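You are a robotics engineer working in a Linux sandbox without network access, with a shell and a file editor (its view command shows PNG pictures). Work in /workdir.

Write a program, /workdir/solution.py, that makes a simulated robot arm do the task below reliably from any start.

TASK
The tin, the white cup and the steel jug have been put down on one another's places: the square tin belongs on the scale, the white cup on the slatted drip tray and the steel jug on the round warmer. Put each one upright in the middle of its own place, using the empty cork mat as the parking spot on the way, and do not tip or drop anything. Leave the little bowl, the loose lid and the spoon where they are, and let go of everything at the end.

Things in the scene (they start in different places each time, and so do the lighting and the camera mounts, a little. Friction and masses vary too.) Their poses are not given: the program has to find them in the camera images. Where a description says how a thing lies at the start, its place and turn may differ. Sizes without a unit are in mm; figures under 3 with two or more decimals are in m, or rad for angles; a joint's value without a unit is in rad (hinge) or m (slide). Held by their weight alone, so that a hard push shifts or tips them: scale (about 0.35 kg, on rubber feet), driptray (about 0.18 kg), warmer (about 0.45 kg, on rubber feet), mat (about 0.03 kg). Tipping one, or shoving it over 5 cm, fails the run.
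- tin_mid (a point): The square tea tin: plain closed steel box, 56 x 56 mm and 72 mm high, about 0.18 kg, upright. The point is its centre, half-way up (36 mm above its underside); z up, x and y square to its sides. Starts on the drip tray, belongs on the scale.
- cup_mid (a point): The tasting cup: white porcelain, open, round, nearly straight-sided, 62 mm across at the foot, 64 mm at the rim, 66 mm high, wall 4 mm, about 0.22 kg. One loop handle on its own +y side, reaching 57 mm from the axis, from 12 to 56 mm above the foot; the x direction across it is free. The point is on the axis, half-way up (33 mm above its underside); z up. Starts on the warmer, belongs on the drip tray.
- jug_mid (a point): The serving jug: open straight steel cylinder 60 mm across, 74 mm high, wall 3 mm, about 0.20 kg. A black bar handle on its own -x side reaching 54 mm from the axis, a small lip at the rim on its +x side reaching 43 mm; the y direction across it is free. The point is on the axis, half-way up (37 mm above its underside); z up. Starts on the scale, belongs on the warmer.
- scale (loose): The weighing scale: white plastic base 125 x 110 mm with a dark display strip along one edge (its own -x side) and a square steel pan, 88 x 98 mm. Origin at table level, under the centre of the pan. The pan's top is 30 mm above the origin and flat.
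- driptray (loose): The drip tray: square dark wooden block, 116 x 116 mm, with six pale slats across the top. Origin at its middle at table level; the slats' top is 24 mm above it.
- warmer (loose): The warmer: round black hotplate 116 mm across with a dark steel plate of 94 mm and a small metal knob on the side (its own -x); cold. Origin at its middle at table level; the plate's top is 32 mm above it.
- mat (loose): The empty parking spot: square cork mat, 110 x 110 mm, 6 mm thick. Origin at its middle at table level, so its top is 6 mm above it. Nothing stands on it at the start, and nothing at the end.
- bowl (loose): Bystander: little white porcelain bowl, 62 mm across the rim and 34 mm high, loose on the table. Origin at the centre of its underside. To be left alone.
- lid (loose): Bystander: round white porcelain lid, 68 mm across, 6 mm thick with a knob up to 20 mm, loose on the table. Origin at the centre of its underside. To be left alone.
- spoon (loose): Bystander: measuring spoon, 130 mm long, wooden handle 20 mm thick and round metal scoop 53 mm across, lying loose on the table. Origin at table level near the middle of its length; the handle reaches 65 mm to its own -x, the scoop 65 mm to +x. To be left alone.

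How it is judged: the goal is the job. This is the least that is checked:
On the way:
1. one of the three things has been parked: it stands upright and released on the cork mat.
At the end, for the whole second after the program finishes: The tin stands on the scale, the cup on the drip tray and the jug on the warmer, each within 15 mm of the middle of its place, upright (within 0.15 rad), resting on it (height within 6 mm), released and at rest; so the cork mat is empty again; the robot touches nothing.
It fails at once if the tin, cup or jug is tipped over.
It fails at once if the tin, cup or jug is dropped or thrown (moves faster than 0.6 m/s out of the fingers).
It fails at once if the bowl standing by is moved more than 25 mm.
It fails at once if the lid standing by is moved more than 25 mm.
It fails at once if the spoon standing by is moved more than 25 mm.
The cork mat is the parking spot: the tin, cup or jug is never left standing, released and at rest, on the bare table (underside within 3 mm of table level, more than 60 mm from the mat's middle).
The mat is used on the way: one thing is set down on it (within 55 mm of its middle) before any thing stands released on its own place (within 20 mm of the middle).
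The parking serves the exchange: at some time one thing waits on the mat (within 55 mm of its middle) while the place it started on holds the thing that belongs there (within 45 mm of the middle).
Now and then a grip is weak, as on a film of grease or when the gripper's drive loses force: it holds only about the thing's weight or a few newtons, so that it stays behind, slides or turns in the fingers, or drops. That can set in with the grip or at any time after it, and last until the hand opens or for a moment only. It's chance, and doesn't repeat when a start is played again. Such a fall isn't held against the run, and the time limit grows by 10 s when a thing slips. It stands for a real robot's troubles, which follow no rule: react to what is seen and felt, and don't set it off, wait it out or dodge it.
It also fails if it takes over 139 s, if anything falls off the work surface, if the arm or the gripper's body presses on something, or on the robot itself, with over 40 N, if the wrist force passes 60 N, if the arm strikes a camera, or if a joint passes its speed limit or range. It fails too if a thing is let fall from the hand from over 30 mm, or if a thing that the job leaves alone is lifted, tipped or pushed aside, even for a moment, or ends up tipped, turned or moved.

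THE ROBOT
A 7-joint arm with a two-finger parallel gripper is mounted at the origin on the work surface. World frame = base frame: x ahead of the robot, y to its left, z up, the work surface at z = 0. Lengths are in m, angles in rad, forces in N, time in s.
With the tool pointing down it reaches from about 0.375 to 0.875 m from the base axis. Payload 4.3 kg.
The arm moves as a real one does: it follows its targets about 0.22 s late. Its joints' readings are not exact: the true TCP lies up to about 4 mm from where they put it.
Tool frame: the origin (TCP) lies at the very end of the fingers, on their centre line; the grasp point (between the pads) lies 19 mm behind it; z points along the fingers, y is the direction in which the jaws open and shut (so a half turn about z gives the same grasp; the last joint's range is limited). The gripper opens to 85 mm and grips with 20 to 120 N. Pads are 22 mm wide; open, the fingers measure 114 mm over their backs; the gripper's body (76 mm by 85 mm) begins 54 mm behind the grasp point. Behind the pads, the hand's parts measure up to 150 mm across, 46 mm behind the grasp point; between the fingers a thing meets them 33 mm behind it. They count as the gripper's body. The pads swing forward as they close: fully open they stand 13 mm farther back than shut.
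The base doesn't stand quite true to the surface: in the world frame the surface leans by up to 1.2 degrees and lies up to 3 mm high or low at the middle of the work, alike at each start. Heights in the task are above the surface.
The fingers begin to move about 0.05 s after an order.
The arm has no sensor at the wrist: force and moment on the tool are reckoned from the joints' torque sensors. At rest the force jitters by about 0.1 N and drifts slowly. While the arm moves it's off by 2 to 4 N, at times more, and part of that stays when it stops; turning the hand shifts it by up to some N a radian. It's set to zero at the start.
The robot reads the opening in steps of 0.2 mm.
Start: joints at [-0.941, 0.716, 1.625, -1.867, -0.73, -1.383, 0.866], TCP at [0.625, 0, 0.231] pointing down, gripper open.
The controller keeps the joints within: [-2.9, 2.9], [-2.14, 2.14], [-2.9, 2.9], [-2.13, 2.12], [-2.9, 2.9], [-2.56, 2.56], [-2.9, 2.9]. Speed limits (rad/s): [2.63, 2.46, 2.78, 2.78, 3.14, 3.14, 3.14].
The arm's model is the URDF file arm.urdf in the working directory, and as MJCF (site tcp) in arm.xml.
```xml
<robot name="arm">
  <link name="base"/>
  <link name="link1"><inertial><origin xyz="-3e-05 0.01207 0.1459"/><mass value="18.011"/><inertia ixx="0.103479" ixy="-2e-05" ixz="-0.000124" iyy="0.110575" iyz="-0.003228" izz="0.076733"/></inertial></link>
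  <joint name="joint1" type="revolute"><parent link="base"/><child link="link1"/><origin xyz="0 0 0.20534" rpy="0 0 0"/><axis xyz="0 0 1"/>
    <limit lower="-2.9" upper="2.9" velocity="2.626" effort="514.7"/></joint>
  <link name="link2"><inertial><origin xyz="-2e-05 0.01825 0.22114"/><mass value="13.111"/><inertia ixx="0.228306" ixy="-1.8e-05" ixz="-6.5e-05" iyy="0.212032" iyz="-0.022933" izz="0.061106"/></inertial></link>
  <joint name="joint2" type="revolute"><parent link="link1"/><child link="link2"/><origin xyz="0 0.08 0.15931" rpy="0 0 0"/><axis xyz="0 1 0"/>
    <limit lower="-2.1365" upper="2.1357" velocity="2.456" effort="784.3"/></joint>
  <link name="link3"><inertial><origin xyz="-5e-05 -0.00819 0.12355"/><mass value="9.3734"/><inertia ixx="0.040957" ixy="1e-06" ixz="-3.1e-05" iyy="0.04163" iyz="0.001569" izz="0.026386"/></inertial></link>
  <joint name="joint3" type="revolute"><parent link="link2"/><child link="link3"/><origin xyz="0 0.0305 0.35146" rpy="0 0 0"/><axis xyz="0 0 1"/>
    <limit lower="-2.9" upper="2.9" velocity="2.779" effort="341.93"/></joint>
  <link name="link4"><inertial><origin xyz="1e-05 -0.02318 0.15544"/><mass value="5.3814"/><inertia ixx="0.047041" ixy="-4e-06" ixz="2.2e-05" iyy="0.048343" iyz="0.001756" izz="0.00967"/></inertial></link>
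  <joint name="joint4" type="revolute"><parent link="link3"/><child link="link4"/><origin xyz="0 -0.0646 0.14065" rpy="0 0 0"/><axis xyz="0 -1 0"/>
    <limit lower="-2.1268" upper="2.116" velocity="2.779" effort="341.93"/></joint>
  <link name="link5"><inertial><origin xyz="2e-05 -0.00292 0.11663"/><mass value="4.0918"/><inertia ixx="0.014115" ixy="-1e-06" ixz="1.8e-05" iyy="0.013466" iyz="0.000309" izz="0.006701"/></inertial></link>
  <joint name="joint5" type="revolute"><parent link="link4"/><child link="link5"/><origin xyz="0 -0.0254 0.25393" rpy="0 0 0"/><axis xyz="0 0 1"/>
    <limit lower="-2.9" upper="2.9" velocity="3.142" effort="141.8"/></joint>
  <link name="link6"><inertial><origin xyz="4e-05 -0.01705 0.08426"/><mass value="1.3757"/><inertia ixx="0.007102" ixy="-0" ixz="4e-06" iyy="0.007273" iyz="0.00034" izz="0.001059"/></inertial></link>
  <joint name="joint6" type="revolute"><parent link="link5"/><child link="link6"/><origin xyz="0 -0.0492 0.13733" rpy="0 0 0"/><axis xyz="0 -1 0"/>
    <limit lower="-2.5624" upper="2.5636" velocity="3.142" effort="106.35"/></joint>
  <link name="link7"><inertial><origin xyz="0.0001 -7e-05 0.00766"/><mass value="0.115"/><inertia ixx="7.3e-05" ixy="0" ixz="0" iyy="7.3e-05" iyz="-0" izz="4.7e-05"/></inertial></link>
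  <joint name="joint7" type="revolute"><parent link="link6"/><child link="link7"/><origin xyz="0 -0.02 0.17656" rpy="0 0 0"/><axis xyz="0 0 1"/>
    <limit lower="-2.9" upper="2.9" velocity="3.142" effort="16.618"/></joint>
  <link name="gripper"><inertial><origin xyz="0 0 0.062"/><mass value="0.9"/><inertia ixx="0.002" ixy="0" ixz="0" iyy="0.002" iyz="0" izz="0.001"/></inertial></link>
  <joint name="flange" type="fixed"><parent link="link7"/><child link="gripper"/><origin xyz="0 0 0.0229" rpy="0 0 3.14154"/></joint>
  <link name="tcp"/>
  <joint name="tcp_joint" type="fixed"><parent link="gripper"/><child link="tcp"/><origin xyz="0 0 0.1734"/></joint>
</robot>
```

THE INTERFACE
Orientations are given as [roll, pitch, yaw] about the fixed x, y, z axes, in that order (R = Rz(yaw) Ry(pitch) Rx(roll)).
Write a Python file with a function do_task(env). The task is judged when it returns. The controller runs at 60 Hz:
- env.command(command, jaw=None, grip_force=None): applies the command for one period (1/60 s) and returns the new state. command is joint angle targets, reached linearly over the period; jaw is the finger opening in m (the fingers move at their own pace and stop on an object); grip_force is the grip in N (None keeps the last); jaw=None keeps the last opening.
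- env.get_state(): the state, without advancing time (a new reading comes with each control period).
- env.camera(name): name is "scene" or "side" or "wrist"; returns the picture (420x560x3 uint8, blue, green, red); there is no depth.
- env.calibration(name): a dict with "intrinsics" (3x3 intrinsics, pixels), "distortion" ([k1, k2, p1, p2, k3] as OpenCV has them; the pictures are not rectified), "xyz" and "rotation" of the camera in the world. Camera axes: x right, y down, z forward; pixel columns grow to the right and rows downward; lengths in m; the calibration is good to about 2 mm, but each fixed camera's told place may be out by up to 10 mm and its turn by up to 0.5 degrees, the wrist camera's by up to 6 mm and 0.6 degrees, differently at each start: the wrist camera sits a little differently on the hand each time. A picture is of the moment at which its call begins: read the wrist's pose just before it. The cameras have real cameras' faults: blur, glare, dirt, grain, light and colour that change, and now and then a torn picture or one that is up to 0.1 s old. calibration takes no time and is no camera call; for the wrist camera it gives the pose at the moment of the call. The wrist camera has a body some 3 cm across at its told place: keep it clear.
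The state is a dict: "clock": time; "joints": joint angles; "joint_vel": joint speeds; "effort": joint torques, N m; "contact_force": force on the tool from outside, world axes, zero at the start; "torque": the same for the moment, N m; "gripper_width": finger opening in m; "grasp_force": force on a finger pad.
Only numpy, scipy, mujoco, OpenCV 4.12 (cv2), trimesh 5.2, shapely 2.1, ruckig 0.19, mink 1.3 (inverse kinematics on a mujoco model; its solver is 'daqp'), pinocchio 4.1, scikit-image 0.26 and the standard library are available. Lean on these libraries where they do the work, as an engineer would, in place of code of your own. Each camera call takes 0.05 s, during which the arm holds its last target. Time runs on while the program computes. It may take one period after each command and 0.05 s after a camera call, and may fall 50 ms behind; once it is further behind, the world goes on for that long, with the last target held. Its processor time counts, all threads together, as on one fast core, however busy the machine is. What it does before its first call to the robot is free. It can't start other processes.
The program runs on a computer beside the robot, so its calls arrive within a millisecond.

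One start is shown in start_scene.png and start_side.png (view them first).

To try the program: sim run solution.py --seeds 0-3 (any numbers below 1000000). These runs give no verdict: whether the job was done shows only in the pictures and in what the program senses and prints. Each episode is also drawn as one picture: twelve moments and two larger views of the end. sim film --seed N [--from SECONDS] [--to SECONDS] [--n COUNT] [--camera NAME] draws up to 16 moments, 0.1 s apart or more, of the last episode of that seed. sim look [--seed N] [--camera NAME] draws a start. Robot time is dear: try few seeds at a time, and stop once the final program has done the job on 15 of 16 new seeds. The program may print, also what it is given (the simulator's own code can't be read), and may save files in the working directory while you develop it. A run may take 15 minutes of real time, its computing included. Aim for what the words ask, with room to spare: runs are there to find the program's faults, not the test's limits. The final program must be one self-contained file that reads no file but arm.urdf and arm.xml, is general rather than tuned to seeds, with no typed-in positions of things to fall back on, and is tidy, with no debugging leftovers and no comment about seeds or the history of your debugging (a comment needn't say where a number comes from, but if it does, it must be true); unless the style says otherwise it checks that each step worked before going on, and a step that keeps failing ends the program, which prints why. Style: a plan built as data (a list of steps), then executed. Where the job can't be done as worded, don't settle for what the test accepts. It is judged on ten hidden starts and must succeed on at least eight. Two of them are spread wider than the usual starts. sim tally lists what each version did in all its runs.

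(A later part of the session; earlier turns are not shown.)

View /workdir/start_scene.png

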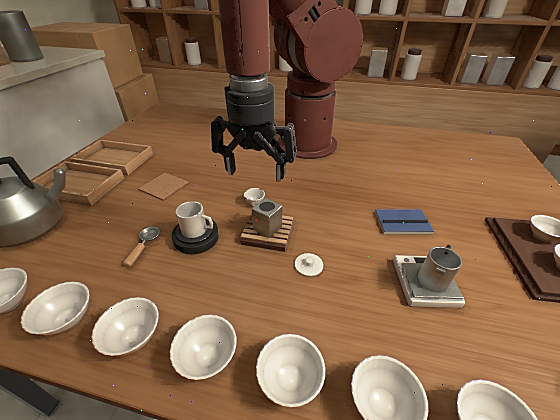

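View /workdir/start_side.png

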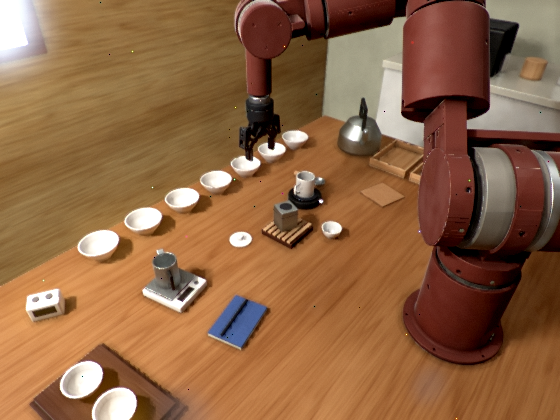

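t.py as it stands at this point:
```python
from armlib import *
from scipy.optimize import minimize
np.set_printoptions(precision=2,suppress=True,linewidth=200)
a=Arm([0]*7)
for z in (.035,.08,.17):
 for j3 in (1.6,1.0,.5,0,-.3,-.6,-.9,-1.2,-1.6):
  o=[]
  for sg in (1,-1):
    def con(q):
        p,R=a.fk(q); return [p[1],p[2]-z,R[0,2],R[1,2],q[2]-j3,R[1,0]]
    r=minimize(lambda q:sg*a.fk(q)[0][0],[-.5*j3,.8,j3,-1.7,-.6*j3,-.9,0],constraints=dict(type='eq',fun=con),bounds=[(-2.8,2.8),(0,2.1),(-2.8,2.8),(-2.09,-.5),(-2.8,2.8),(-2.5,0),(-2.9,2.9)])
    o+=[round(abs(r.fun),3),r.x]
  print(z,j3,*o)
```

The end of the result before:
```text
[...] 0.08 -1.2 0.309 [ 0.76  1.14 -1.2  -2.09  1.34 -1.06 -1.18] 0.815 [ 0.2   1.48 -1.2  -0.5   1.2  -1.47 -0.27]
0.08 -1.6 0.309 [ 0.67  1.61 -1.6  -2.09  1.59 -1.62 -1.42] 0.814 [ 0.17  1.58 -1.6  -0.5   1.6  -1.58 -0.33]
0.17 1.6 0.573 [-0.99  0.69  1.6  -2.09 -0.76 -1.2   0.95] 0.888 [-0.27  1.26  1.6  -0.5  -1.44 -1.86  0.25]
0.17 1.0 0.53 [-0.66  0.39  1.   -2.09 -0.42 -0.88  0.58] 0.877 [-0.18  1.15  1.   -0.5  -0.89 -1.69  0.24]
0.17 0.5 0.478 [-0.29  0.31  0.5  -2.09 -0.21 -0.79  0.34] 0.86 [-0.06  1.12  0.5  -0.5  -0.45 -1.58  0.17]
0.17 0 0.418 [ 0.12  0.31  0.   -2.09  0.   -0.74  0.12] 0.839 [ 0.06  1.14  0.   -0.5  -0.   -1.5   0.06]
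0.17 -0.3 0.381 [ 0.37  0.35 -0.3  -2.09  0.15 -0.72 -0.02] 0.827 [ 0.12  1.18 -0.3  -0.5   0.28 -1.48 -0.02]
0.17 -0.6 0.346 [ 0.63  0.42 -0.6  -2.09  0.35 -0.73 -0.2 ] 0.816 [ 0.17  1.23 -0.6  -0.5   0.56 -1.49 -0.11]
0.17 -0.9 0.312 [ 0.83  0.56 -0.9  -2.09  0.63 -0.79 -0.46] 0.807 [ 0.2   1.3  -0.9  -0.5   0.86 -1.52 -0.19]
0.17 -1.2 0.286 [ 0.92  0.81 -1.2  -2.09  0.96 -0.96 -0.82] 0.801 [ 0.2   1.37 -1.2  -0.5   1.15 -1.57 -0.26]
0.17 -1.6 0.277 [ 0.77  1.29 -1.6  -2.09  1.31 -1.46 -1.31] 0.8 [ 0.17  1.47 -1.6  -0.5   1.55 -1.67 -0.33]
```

```bash
cd /workdir; cat > base.py <<'E'
import cv2
import mink
import mujoco
import numpy as np
from ruckig import InputParameter, Ruckig, Trajectory
from scipy.spatial.transform import Rotation
DT=1/60
def pointing_down(yaw): return Rotation.from_euler('xyz',[np.pi,0,yaw]).as_matrix()
class Robot:
    def __init__(self, env):
        self.env=env
        self.model=mujoco.MjModel.from_xml_path('arm.xml'); self.data=mujoco.MjData(self.model)
        self.hand_task=mink.FrameTask('tcp','site',1.0,0.5,lm_damping=1e-6)
        self.elbow_task=mink.PostureTask(self.model,cost=[0,0,0.05,0,0,0,0])
        self.limits=[mink.ConfigurationLimit(self.model,min_distance_from_limits=0.02)]
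        self.state=env.get_state()
        self.config=mink.Configuration(self.model,np.array(self.state['joints']))
        p,R=self.fk(self.state['joints'])
        self.target=np.r_[p,np.arctan2(R[1,0],R[0,0]),self.state['joints'][2]]
    def fk(s,q):
        s.data.qpos[:]=q; mujoco.mj_kinematics(s.model,s.data); return s.data.site_xpos[0].copy(), s.data.site_xmat[0].reshape(3,3).copy()
    def step(s,t,**k):
        s.hand_task.set_target(mink.SE3.from_rotation_and_translation(mink.SO3.from_matrix(pointing_down(t[3])),np.array(t[:3])))
        s.elbow_task.set_target(np.full(7,t[4]))
        for i in range(2):
            s.config.integrate_inplace(mink.solve_ik(s.config,[s.hand_task,s.elbow_task],DT,'daqp',1e-8,limits=s.limits),DT)
        s.target=np.array(t); s.state=s.env.command(s.config.q.copy(),**k)
    def hold(s,T,**k):
        for i in range(int(T/DT)): s.step(s.target,**k)
    def move(s,g,v=.4):
        g=np.r_[g,-.7]; a=s.target
        pol=lambda t:np.r_[np.hypot(*t[:2]),np.arctan2(t[1],t[0]),t[2:]]
        a,g=pol(a),pol(g)
        L=np.linalg.norm((g-a)*[1,a[0],1,.2,.25])
        i=InputParameter(1);i.target_position=[L];i.max_velocity=[v];i.max_acceleration=[1.];i.max_jerk=[6.]
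        tr=Trajectory(1);Ruckig(1).calculate(i,tr)
        for t in np.arange(DT,tr.duration+DT,DT):
            p=a+(g-a)*tr.at_time(min(t,tr.duration))[0][0]/L
            s.step(np.r_[p[0]*np.cos(p[1]),p[0]*np.sin(p[1]),p[2:]])
E
cat > det.py <<'E'
CELL=.003
xs=np.arange(.12,.86,CELL); ys=np.arange(-.62,.62,CELL)
X,Y=np.meshgrid(xs,ys,indexing='ij')
Rot=Rotation
def top(views,z):
    acc=0;st=0;col=0;W=1e-9
    for s in views:
        c=s['cal'];Rc=Rot.from_euler('xyz',c['rotation']).as_matrix()
        P=((np.dstack([X,Y,0*X+z])-c['xyz'])@Rc).astype('f4'); K=c['intrinsics']
        u=(P[...,0]/P[...,2]*K[0,0]+K[0,2]).astype('f4');v=(P[...,1]/P[...,2]*K[1,1]+K[1,2]).astype('f4')
        w=((u>3)&(u<556)&(v>3)&(v<243)&(P[...,2]>0))/(1+(np.hypot(X-c['xyz'][0],Y-c['xyz'][1])/.15)**2)**2
        L=np.log(cv2.GaussianBlur(s['img'],(0,0),.7).astype('f4')+12)
        m=L.mean(2); L=np.dstack([m,2.5*(L[...,2]-L[...,0]),2.5*(L[...,1]-m)]); L-=np.median(L[:240:4,::4],(0,1))
        o=cv2.remap(L,u,v,1,borderMode=cv2.BORDER_REPLICATE)
        g=cv2.Sobel(o,cv2.CV_32F,0,1)/8+1j*cv2.Sobel(o,cv2.CV_32F,1,0)/8
        t=(g*g).sum(2); 
        acc=acc+t/(abs(t)+.025**2)*w; st=st+t/(abs(t)+.12**2)*w;col=col+o*w[...,None];W=W+w
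    return (acc/W).astype('c8'),(st/W).astype('c8'),(col/W[...,None]).astype('f4')
def rect(a,b,cx=0):
    P=[];N=[]
    for s in(-1,1):
        for t in np.linspace(-.9,.9,20): P+=[(cx+s*a/2,t*b/2),(cx+t*a/2,s*b/2)];N+=[0,np.pi/2]
    return np.array(P),np.array(N)
def circ(r):
    a=np.linspace(0,2*np.pi,60,endpoint=False);return np.c_[np.cos(a),np.sin(a)]*r,a
def corr(f,tm,yaws):
    best=np.full(X.shape,-9.,'f4');arg=np.zeros(X.shape)
    for y in yaws:
        P=(tm[0][:,0]+1j*tm[0][:,1])*np.exp(1j*y)/CELL
        k=np.zeros((71,71),'c8');np.add.at(k,(np.rint(P.real).astype(int)+35,np.rint(P.imag).astype(int)+35),np.exp(2j*(tm[1]+y))/len(P))
        s=cv2.filter2D(f.real.copy(),-1,k.real.copy())+cv2.filter2D(f.imag.copy(),-1,k.imag.copy())
        arg[s>best]=y;best=np.maximum(best,s)
    return best,arg
def ring(f,a,b):
    g=np.arange(-25,26)*CELL;r=np.hypot(*np.meshgrid(g,g));k=((r>=a)&(r<=b)).astype('f4')
    return cv2.filter2D(f.astype('f4'),-1,k/k.sum())
def detect(views):
    f0,s0,c0=top(views,.006);f1,s1,c1=top(views,.024);f2,s2,c2=top(views,.1)
    grey=np.clip(-c1[...,1]/.9,0,1); blue=np.clip(-c1[...,1]/.9-2.4,0,1); dark=np.clip(-c1[...,0]/.5,-1,1)
    stripe=ring(s1.real,.03,.055)+1j*ring(s1.imag,.03,.055)
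    q=np.arange(0,np.pi/2,.1)
    m,my=corr(f0,rect(.11,.11),q); sc,sy=corr(f1,rect(.125,.11),np.arange(0,np.pi,.1))
    S={'driptray':(2*abs(stripe)+.5*corr(f2,circ(.019),[0])[0]-ring(grey,.045,.056),np.angle(stripe)/2),
       'warmer':(corr(f1,circ(.057),[0])[0]+.5*ring(grey,.036,.055)+.5*ring(dark,.04,.055)-ring(blue,0,.05),0*X),
       'scale':(sc+ring(grey,0,.055)-ring(blue,0,.05)-.3*ring(dark,.04,.055),sy),
       'mat':(m-ring(abs(s0),0,.045)*2-ring(grey,0,.05),my)}
    free=(np.hypot(X,Y)>.35)&(np.hypot(X,Y)<.82)&(X<.79);out={}
    for n,(s,y) in S.items():
        s=np.where(free,s,-9);i=np.unravel_index(s.argmax(),s.shape);d=np.hypot(X-X[i],Y-Y[i])
        out[n]=np.array([X[i],Y[i],y[i],s[i],s[d>.08].max()]);free&=d>.11
    return out,c1
E
cat > t.py <<'E'
exec(open('base.py').read());exec(open('det.py').read())
import pickle,glob
np.set_printoptions(precision=2,suppress=True,linewidth=200)
for f in sorted(glob.glob('data/s_*')):
    sh,log=pickle.load(open(f,'rb'));o,c=detect(sh[2:]);print(o, c[...,1].min())
E
python t.py
```

```text
{'driptray': array([ 0.51,  0.62, -1.53,  0.76,  0.69]), 'warmer': array([0.55, 0.39, 0.  , 1.45, 1.21]), 'scale': array([ 0.44, -0.39,  2.8 ,  1.79,  1.4 ]), 'mat': array([ 0.58, -0.01,  1.5 ,  0.71,  0.35])} -2.5007856
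{'driptray': array([ 0.49, -0.  , -0.26,  0.93,  0.62]), 'warmer': array([0.62, 0.35, 0.  , 1.41, 1.06]), 'scale': array([ 0.5 , -0.18,  0.1 ,  1.96,  1.45]), 'mat': array([ 0.35, -0.34,  0.4 ,  0.5 ,  0.32])} -2.417623
{'driptray': array([ 0.56,  0.13, -0.08,  0.72,  0.61]), 'warmer': array([ 0.68, -0.06,  0.  ,  1.6 ,  1.16]), 'scale': array([ 0.54, -0.35,  0.4 ,  1.86,  1.34]), 'mat': array([0.57, 0.34, 0.  , 0.89, 0.59])} -2.4984148
{'driptray': array([ 0.51,  0.09, -0.29,  0.92,  0.44]), 'warmer': array([0.62, 0.21, 0.  , 1.64, 1.2 ]), 'scale': array([ 0.7 , -0.03,  2.8 ,  1.87,  1.54]), 'mat': array([ 0.54, -0.4 ,  0.1 ,  0.86,  0.33])} -2.1400497
{'driptray': array([ 0.62, -0.21, -0.11,  0.64,  0.51]), 'warmer': array([0.58, 0.42, 0.  , 1.39, 1.15]), 'scale': array([0.51, 0.11, 3.  , 2.02, 1.63]), 'mat': array([ 0.42, -0.22,  0.2 ,  0.59,  0.29])} -2.409016
{'driptray': array([ 0.68, -0.21, -0.34,  0.91,  0.9 ]), 'warmer': array([ 0.47, -0.18,  0.  ,  1.7 ,  1.1 ]), 'scale': array([0.58, 0.26, 3.  , 1.89, 1.36]), 'mat': array([0.44, 0.13, 0.3 , 0.92, 0.35])} -2.52412
{'driptray': array([ 0.68, -0.11,  0.21,  1.05,  0.54]), 'warmer': array([ 0.39, -0.31,  0.  ,  1.3 ,  1.04]), 'scale': array([0.6 , 0.13, 2.9 , 1.92, 1.6 ]), 'mat': array([0.62, 0.35, 0.  , 0.74, 0.39])} -2.2813752
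{'driptray': array([ 0.61, -0.1 , -0.1 ,  0.99,  0.77]), 'warmer': array([0.63, 0.23, 0.  , 1.71, 0.97]), 'scale': array([0.41, 0.08, 0.2 , 1.97, 1.41]), 'mat': array([ 0.37, -0.25,  1.5 ,  0.59,  0.41])} -2.4240463
```

```bash
cd /workdir; sed -i 's/&(X<.79);out/\&(X<.79)\&(abs(Y)<.47);out/' det.py; cat > p2.py <<'E'
exec(open('base.py').read());exec(open('det.py').read())
import pickle,time
def do_task(env):
    r=Robot(env);shots=[]
    def shot(tag):
        r.hold(.5);st=env.get_state(); c=env.calibration('wrist'); shots.append(dict(tag=tag,cal=c,q=st['joints'],img=env.camera('wrist'),tcp=r.fk(st['joints'])))
    for R,az in [(.58,0),(.58,.55),(.39,.6),(.39,0),(.39,-.6),(.58,-.55)]:
        r.move([R*np.cos(az),R*np.sin(az),.27,az]);shot('survey')
    o,c=detect(shots);print(o)
    for n in sorted(o,key=lambda n:o[n][1]):
        x,y=o[n][:2];az=np.arctan2(y,x)
        for d in(-1.3,0,1.3):
            r.move([x,y,.16,az+d]);shot(n)
    pickle.dump((shots,o),open(f'data/c_{time.time():.3f}.pkl','wb'))
E
sim run p2.py --seeds 10-15; cat > t.py <<'E'
import pickle,glob,cv2,numpy as np
fs=sorted(glob.glob('data/c_*'))
for n in ('driptray','warmer','scale','mat'):
    rows=[]
    for f in fs[:6]:
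        sh,o=pickle.load(open(f,'rb'))
        rows+=[cv2.resize(s['img'][120:280,170:330],None,fx=2,fy=2,interpolation=cv2.INTER_CUBIC) for s in sh if s['tag']==n]
    cv2.imwrite(f'm_{n}.png',np.vstack([np.hstack(rows[i:i+6]) for i in (0,6,12)]))
E
python t.py
```

View /workdir/m_driptray.png

View /workdir/m_warmer.png

View /workdir/m_scale.png

```text
seed 10: ran (36.91 s, 0.88 s of it while the program computed)
  peaks (forces smoothed over 0.04 s; joint_speed as a share of its limit): {'wrist_N': 1.02, 'joint_speed': 0.67}
  printed:
    {'driptray': array([0.582     , 0.199     , 0.2601597 , 0.8293761 , 0.46467313]), 'warmer': array([ 0.516     , -0.317     ,  0.        ,  1.69576859,  1.14740598]), 'scale': array([ 0.654     , -0.209     ,  2.9       ,  1.75223625,  1.27933121]), 'mat': array([0.591     , 0.358     , 0.3       , 0.72969395, 0.28940508])}
seed 11: ran (36.68 s, 0.77 s of it while the program computed)
  peaks (forces smoothed over 0.04 s; joint_speed as a share of its limit): {'wrist_N': 1.02, 'joint_speed': 0.66}
  printed:
    {'driptray': array([ 0.579     , -0.314     , -0.28921711,  0.91205347,  0.42790949]), 'warmer': array([ 0.651    , -0.158    ,  0.       ,  1.7154485,  1.0013839]), 'scale': array([0.516     , 0.061     , 2.8       , 1.93537688, 1.25918984]), 'mat': array([0.666     , 0.214     , 0.2       , 0.64198279, 0.27598745])}
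seed 12: ran (36.53 s, 0.82 s of it while the program computed)
  peaks (forces smoothed over 0.04 s; joint_speed as a share of its limit): {'wrist_N': 1.02, 'joint_speed': 0.68}
  printed:
    {'driptray': array([ 0.477     , -0.188     , -0.27238542,  0.78056246,  0.41955352]), 'warmer': array([0.573     , 0.361     , 0.        , 1.54920733, 0.89393181]), 'scale': array([0.597     , 0.196     , 2.9       , 1.95915842, 1.24833918]), 'mat': array([ 0.528     , -0.002     ,  0.        ,  0.77203393,  0.28495136])}
seed 13: ran (37.09 s, 0.82 s of it while the program computed)
  peaks (forces smoothed over 0.04 s; joint_speed as a share of its limit): {'wrist_N': 1.02, 'joint_speed': 0.65}
  printed:
    {'driptray': array([ 0.693     ,  0.001     , -0.36758918,  0.8898055 ,  0.46803403]), 'warmer': array([0.429     , 0.13      , 0.        , 1.72265053, 0.95446932]), 'scale': array([ 0.435     , -0.281     ,  3.        ,  2.01277161,  1.4037658 ]), 'mat': array([0.693     , 0.187     , 1.5       , 0.82176441, 0.30289462])}
seed 14: ran (36.78 s, 0.7 s of it while the program computed)
  peaks (forces smoothed over 0.04 s; joint_speed as a share of its limit): {'wrist_N': 1.02, 'joint_speed': 0.66}
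  printed:
    {'driptray': array([0.606     , 0.184     , 0.16055246, 0.91086537, 0.48756516]), 'warmer': array([ 0.396     , -0.371     ,  0.        ,  1.62145591,  1.18372631]), 'scale': array([ 0.663     , -0.032     ,  0.3       ,  1.97741032,  1.59988046]), 'mat': array([0.522     , 0.427     , 0.        , 0.86942148, 0.3773742 ])}
seed 15: ran (36.67 s, 0.7 s of it while the program computed)
  peaks (forces smoothed over 0.04 s; joint_speed as a share of its limit): {'wrist_N': 1.02, 'joint_speed': 0.66}
  printed:
    {'driptray': array([ 0.585     , -0.263     , -0.13836823,  0.82160544,  0.50299889]), 'warmer': array([0.423     , 0.139     , 0.        , 1.72534096, 0.94924706]), 'scale': array([ 0.621     , -0.107     ,  2.8       ,  1.9535526 ,  1.26264441]), 'mat': array([0.591     , 0.271     , 0.3       , 0.76843071, 0.33581328])}
seed 10 drawn, picture: /workdir/pics/film_15_10.png
seed 11 drawn, picture: /workdir/pics/film_15_11.png
seed 12 drawn, picture: /workdir/pics/film_15_12.png
seed 13 drawn, picture: /workdir/pics/film_15_13.png
seed 14 drawn, picture: /workdir/pics/film_15_14.png
seed 15 drawn, picture: /workdir/pics/film_15_15.png
6 run
```

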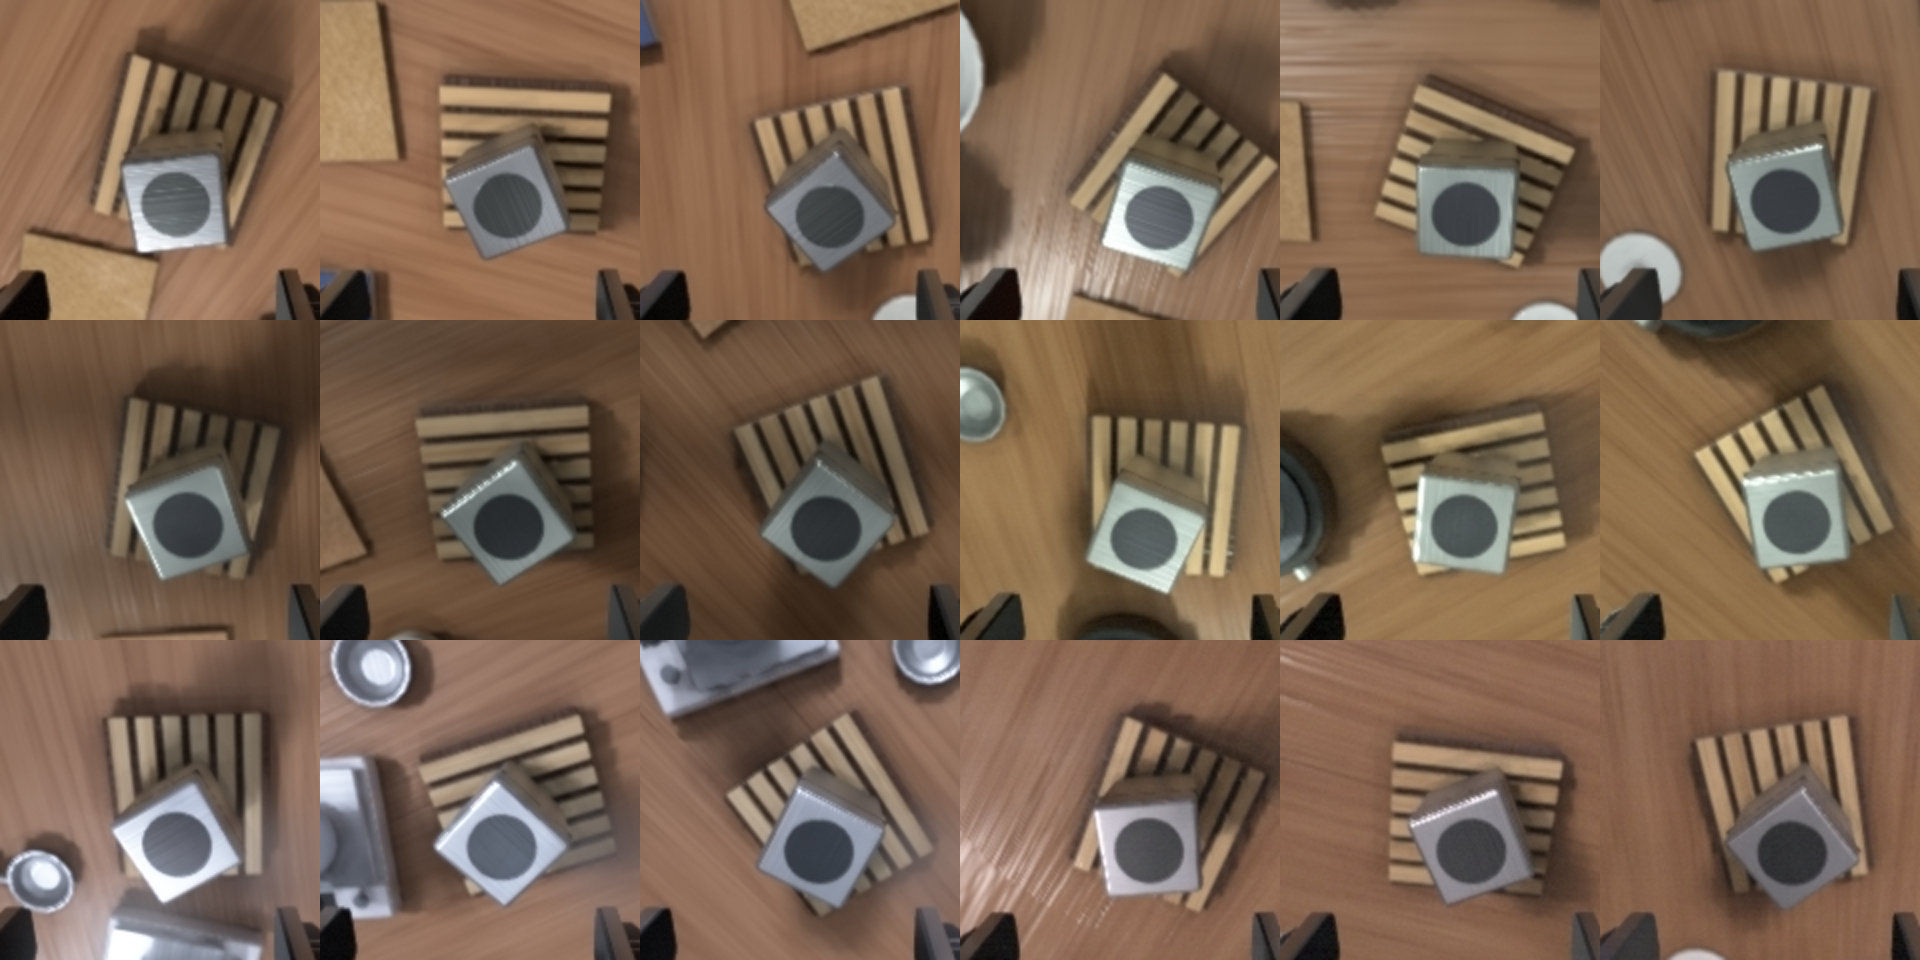

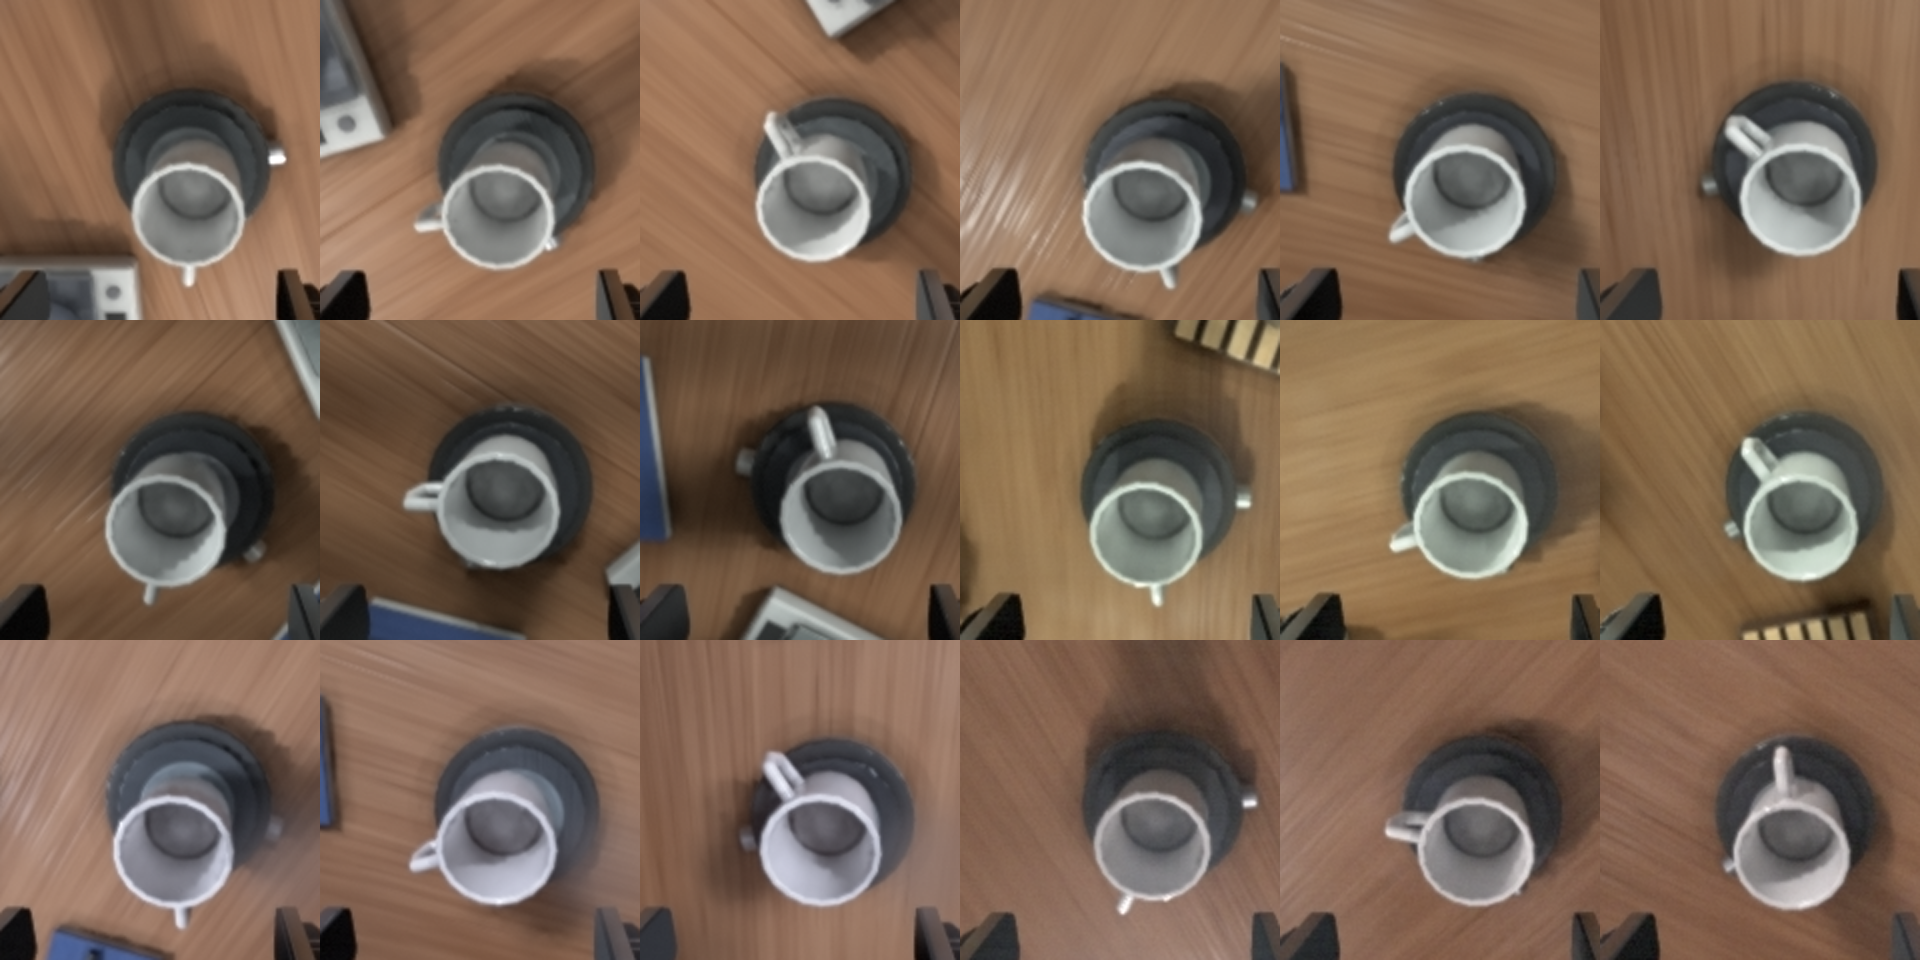

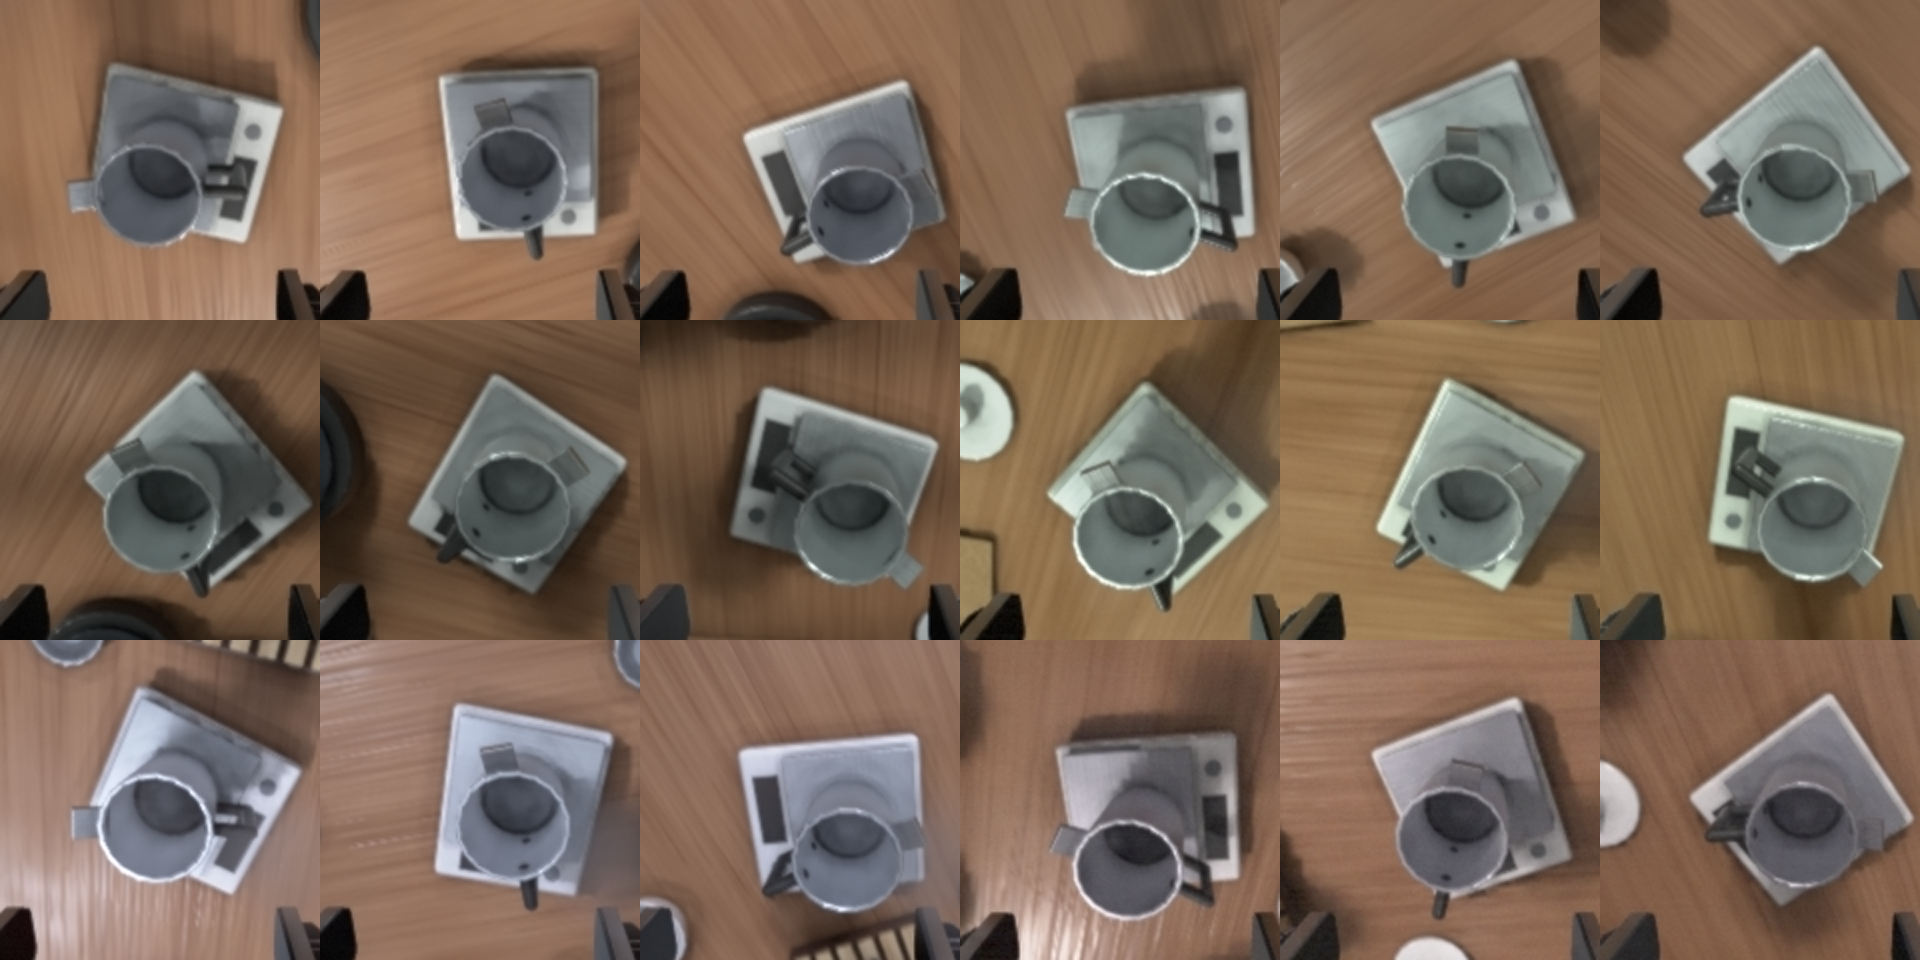

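```bash
cd /workdir; ls . data; cat > t.py <<'E'
import pickle,glob,cv2,numpy as np
from scipy.spatial.transform import Rotation as Rot
fs=sorted(glob.glob('data/c_*'))
def ortho(s,c,z,yaw,h=.08,cell=.0004):
    g=np.arange(-h,h,cell);Z=(g[None,:]-1j*g[:,None])*np.exp(1j*yaw)+c[0]+1j*c[1]
    c=s['cal'];P=(np.dstack([Z.real,Z.imag,0*Z.real+z])-c['xyz'])@Rot.from_euler('xyz',c['rotation']).as_matrix();K=c['intrinsics']
    o=cv2.remap(s['img'],(P[...,0]/P[...,2]*K[0,0]+K[0,2]).astype('f4'),(P[...,1]/P[...,2]*K[1,1]+K[1,2]).astype('f4'),cv2.INTER_CUBIC)
    for k in range(0,400,25): o[k,:6]=o[:6,k]=(0,255,0)
    return o
rows=[]
for f in fs[:2]:
    sh,o=pickle.load(open(f,'rb'));r=[]
    for n,z,k in (('driptray',.024,0),('driptray',.096,1),('scale',.026,2),('scale',.1,0)):
        r.append(ortho([s for s in sh if s['tag']==n][k],o[n],z,o[n][2]))
    rows.append(np.hstack(r))
cv2.imwrite('m.png',np.vstack(rows))
E
python t.py
```

View /workdir/m.png

```text
.:
arm.urdf
arm.xml
armlib.py
base.py
coarse.py
data
det.py
m.png
m0.png
m5.png
m_driptray.png
m_mat.png
m_scale.png
m_warmer.png
p0.py
p1.py
p2.py
pics
start_scene.png
start_side.png
t.py

data:
c_1799220394.308.pkl
c_1799220395.331.pkl
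c_1799220395.595.pkl
c_1799220395.777.pkl
c_1799220452.013.pkl
c_1799220452.592.pkl
s_1799220070.743_901.pkl
s_1799220070.792_194.pkl
s_1799220070.804_492.pkl
s_1799220072.346_812.pkl
s_1799220091.347_259.pkl
s_1799220091.945_438.pkl
s_1799220091.961_873.pkl
s_1799220093.556_516.pkl
```

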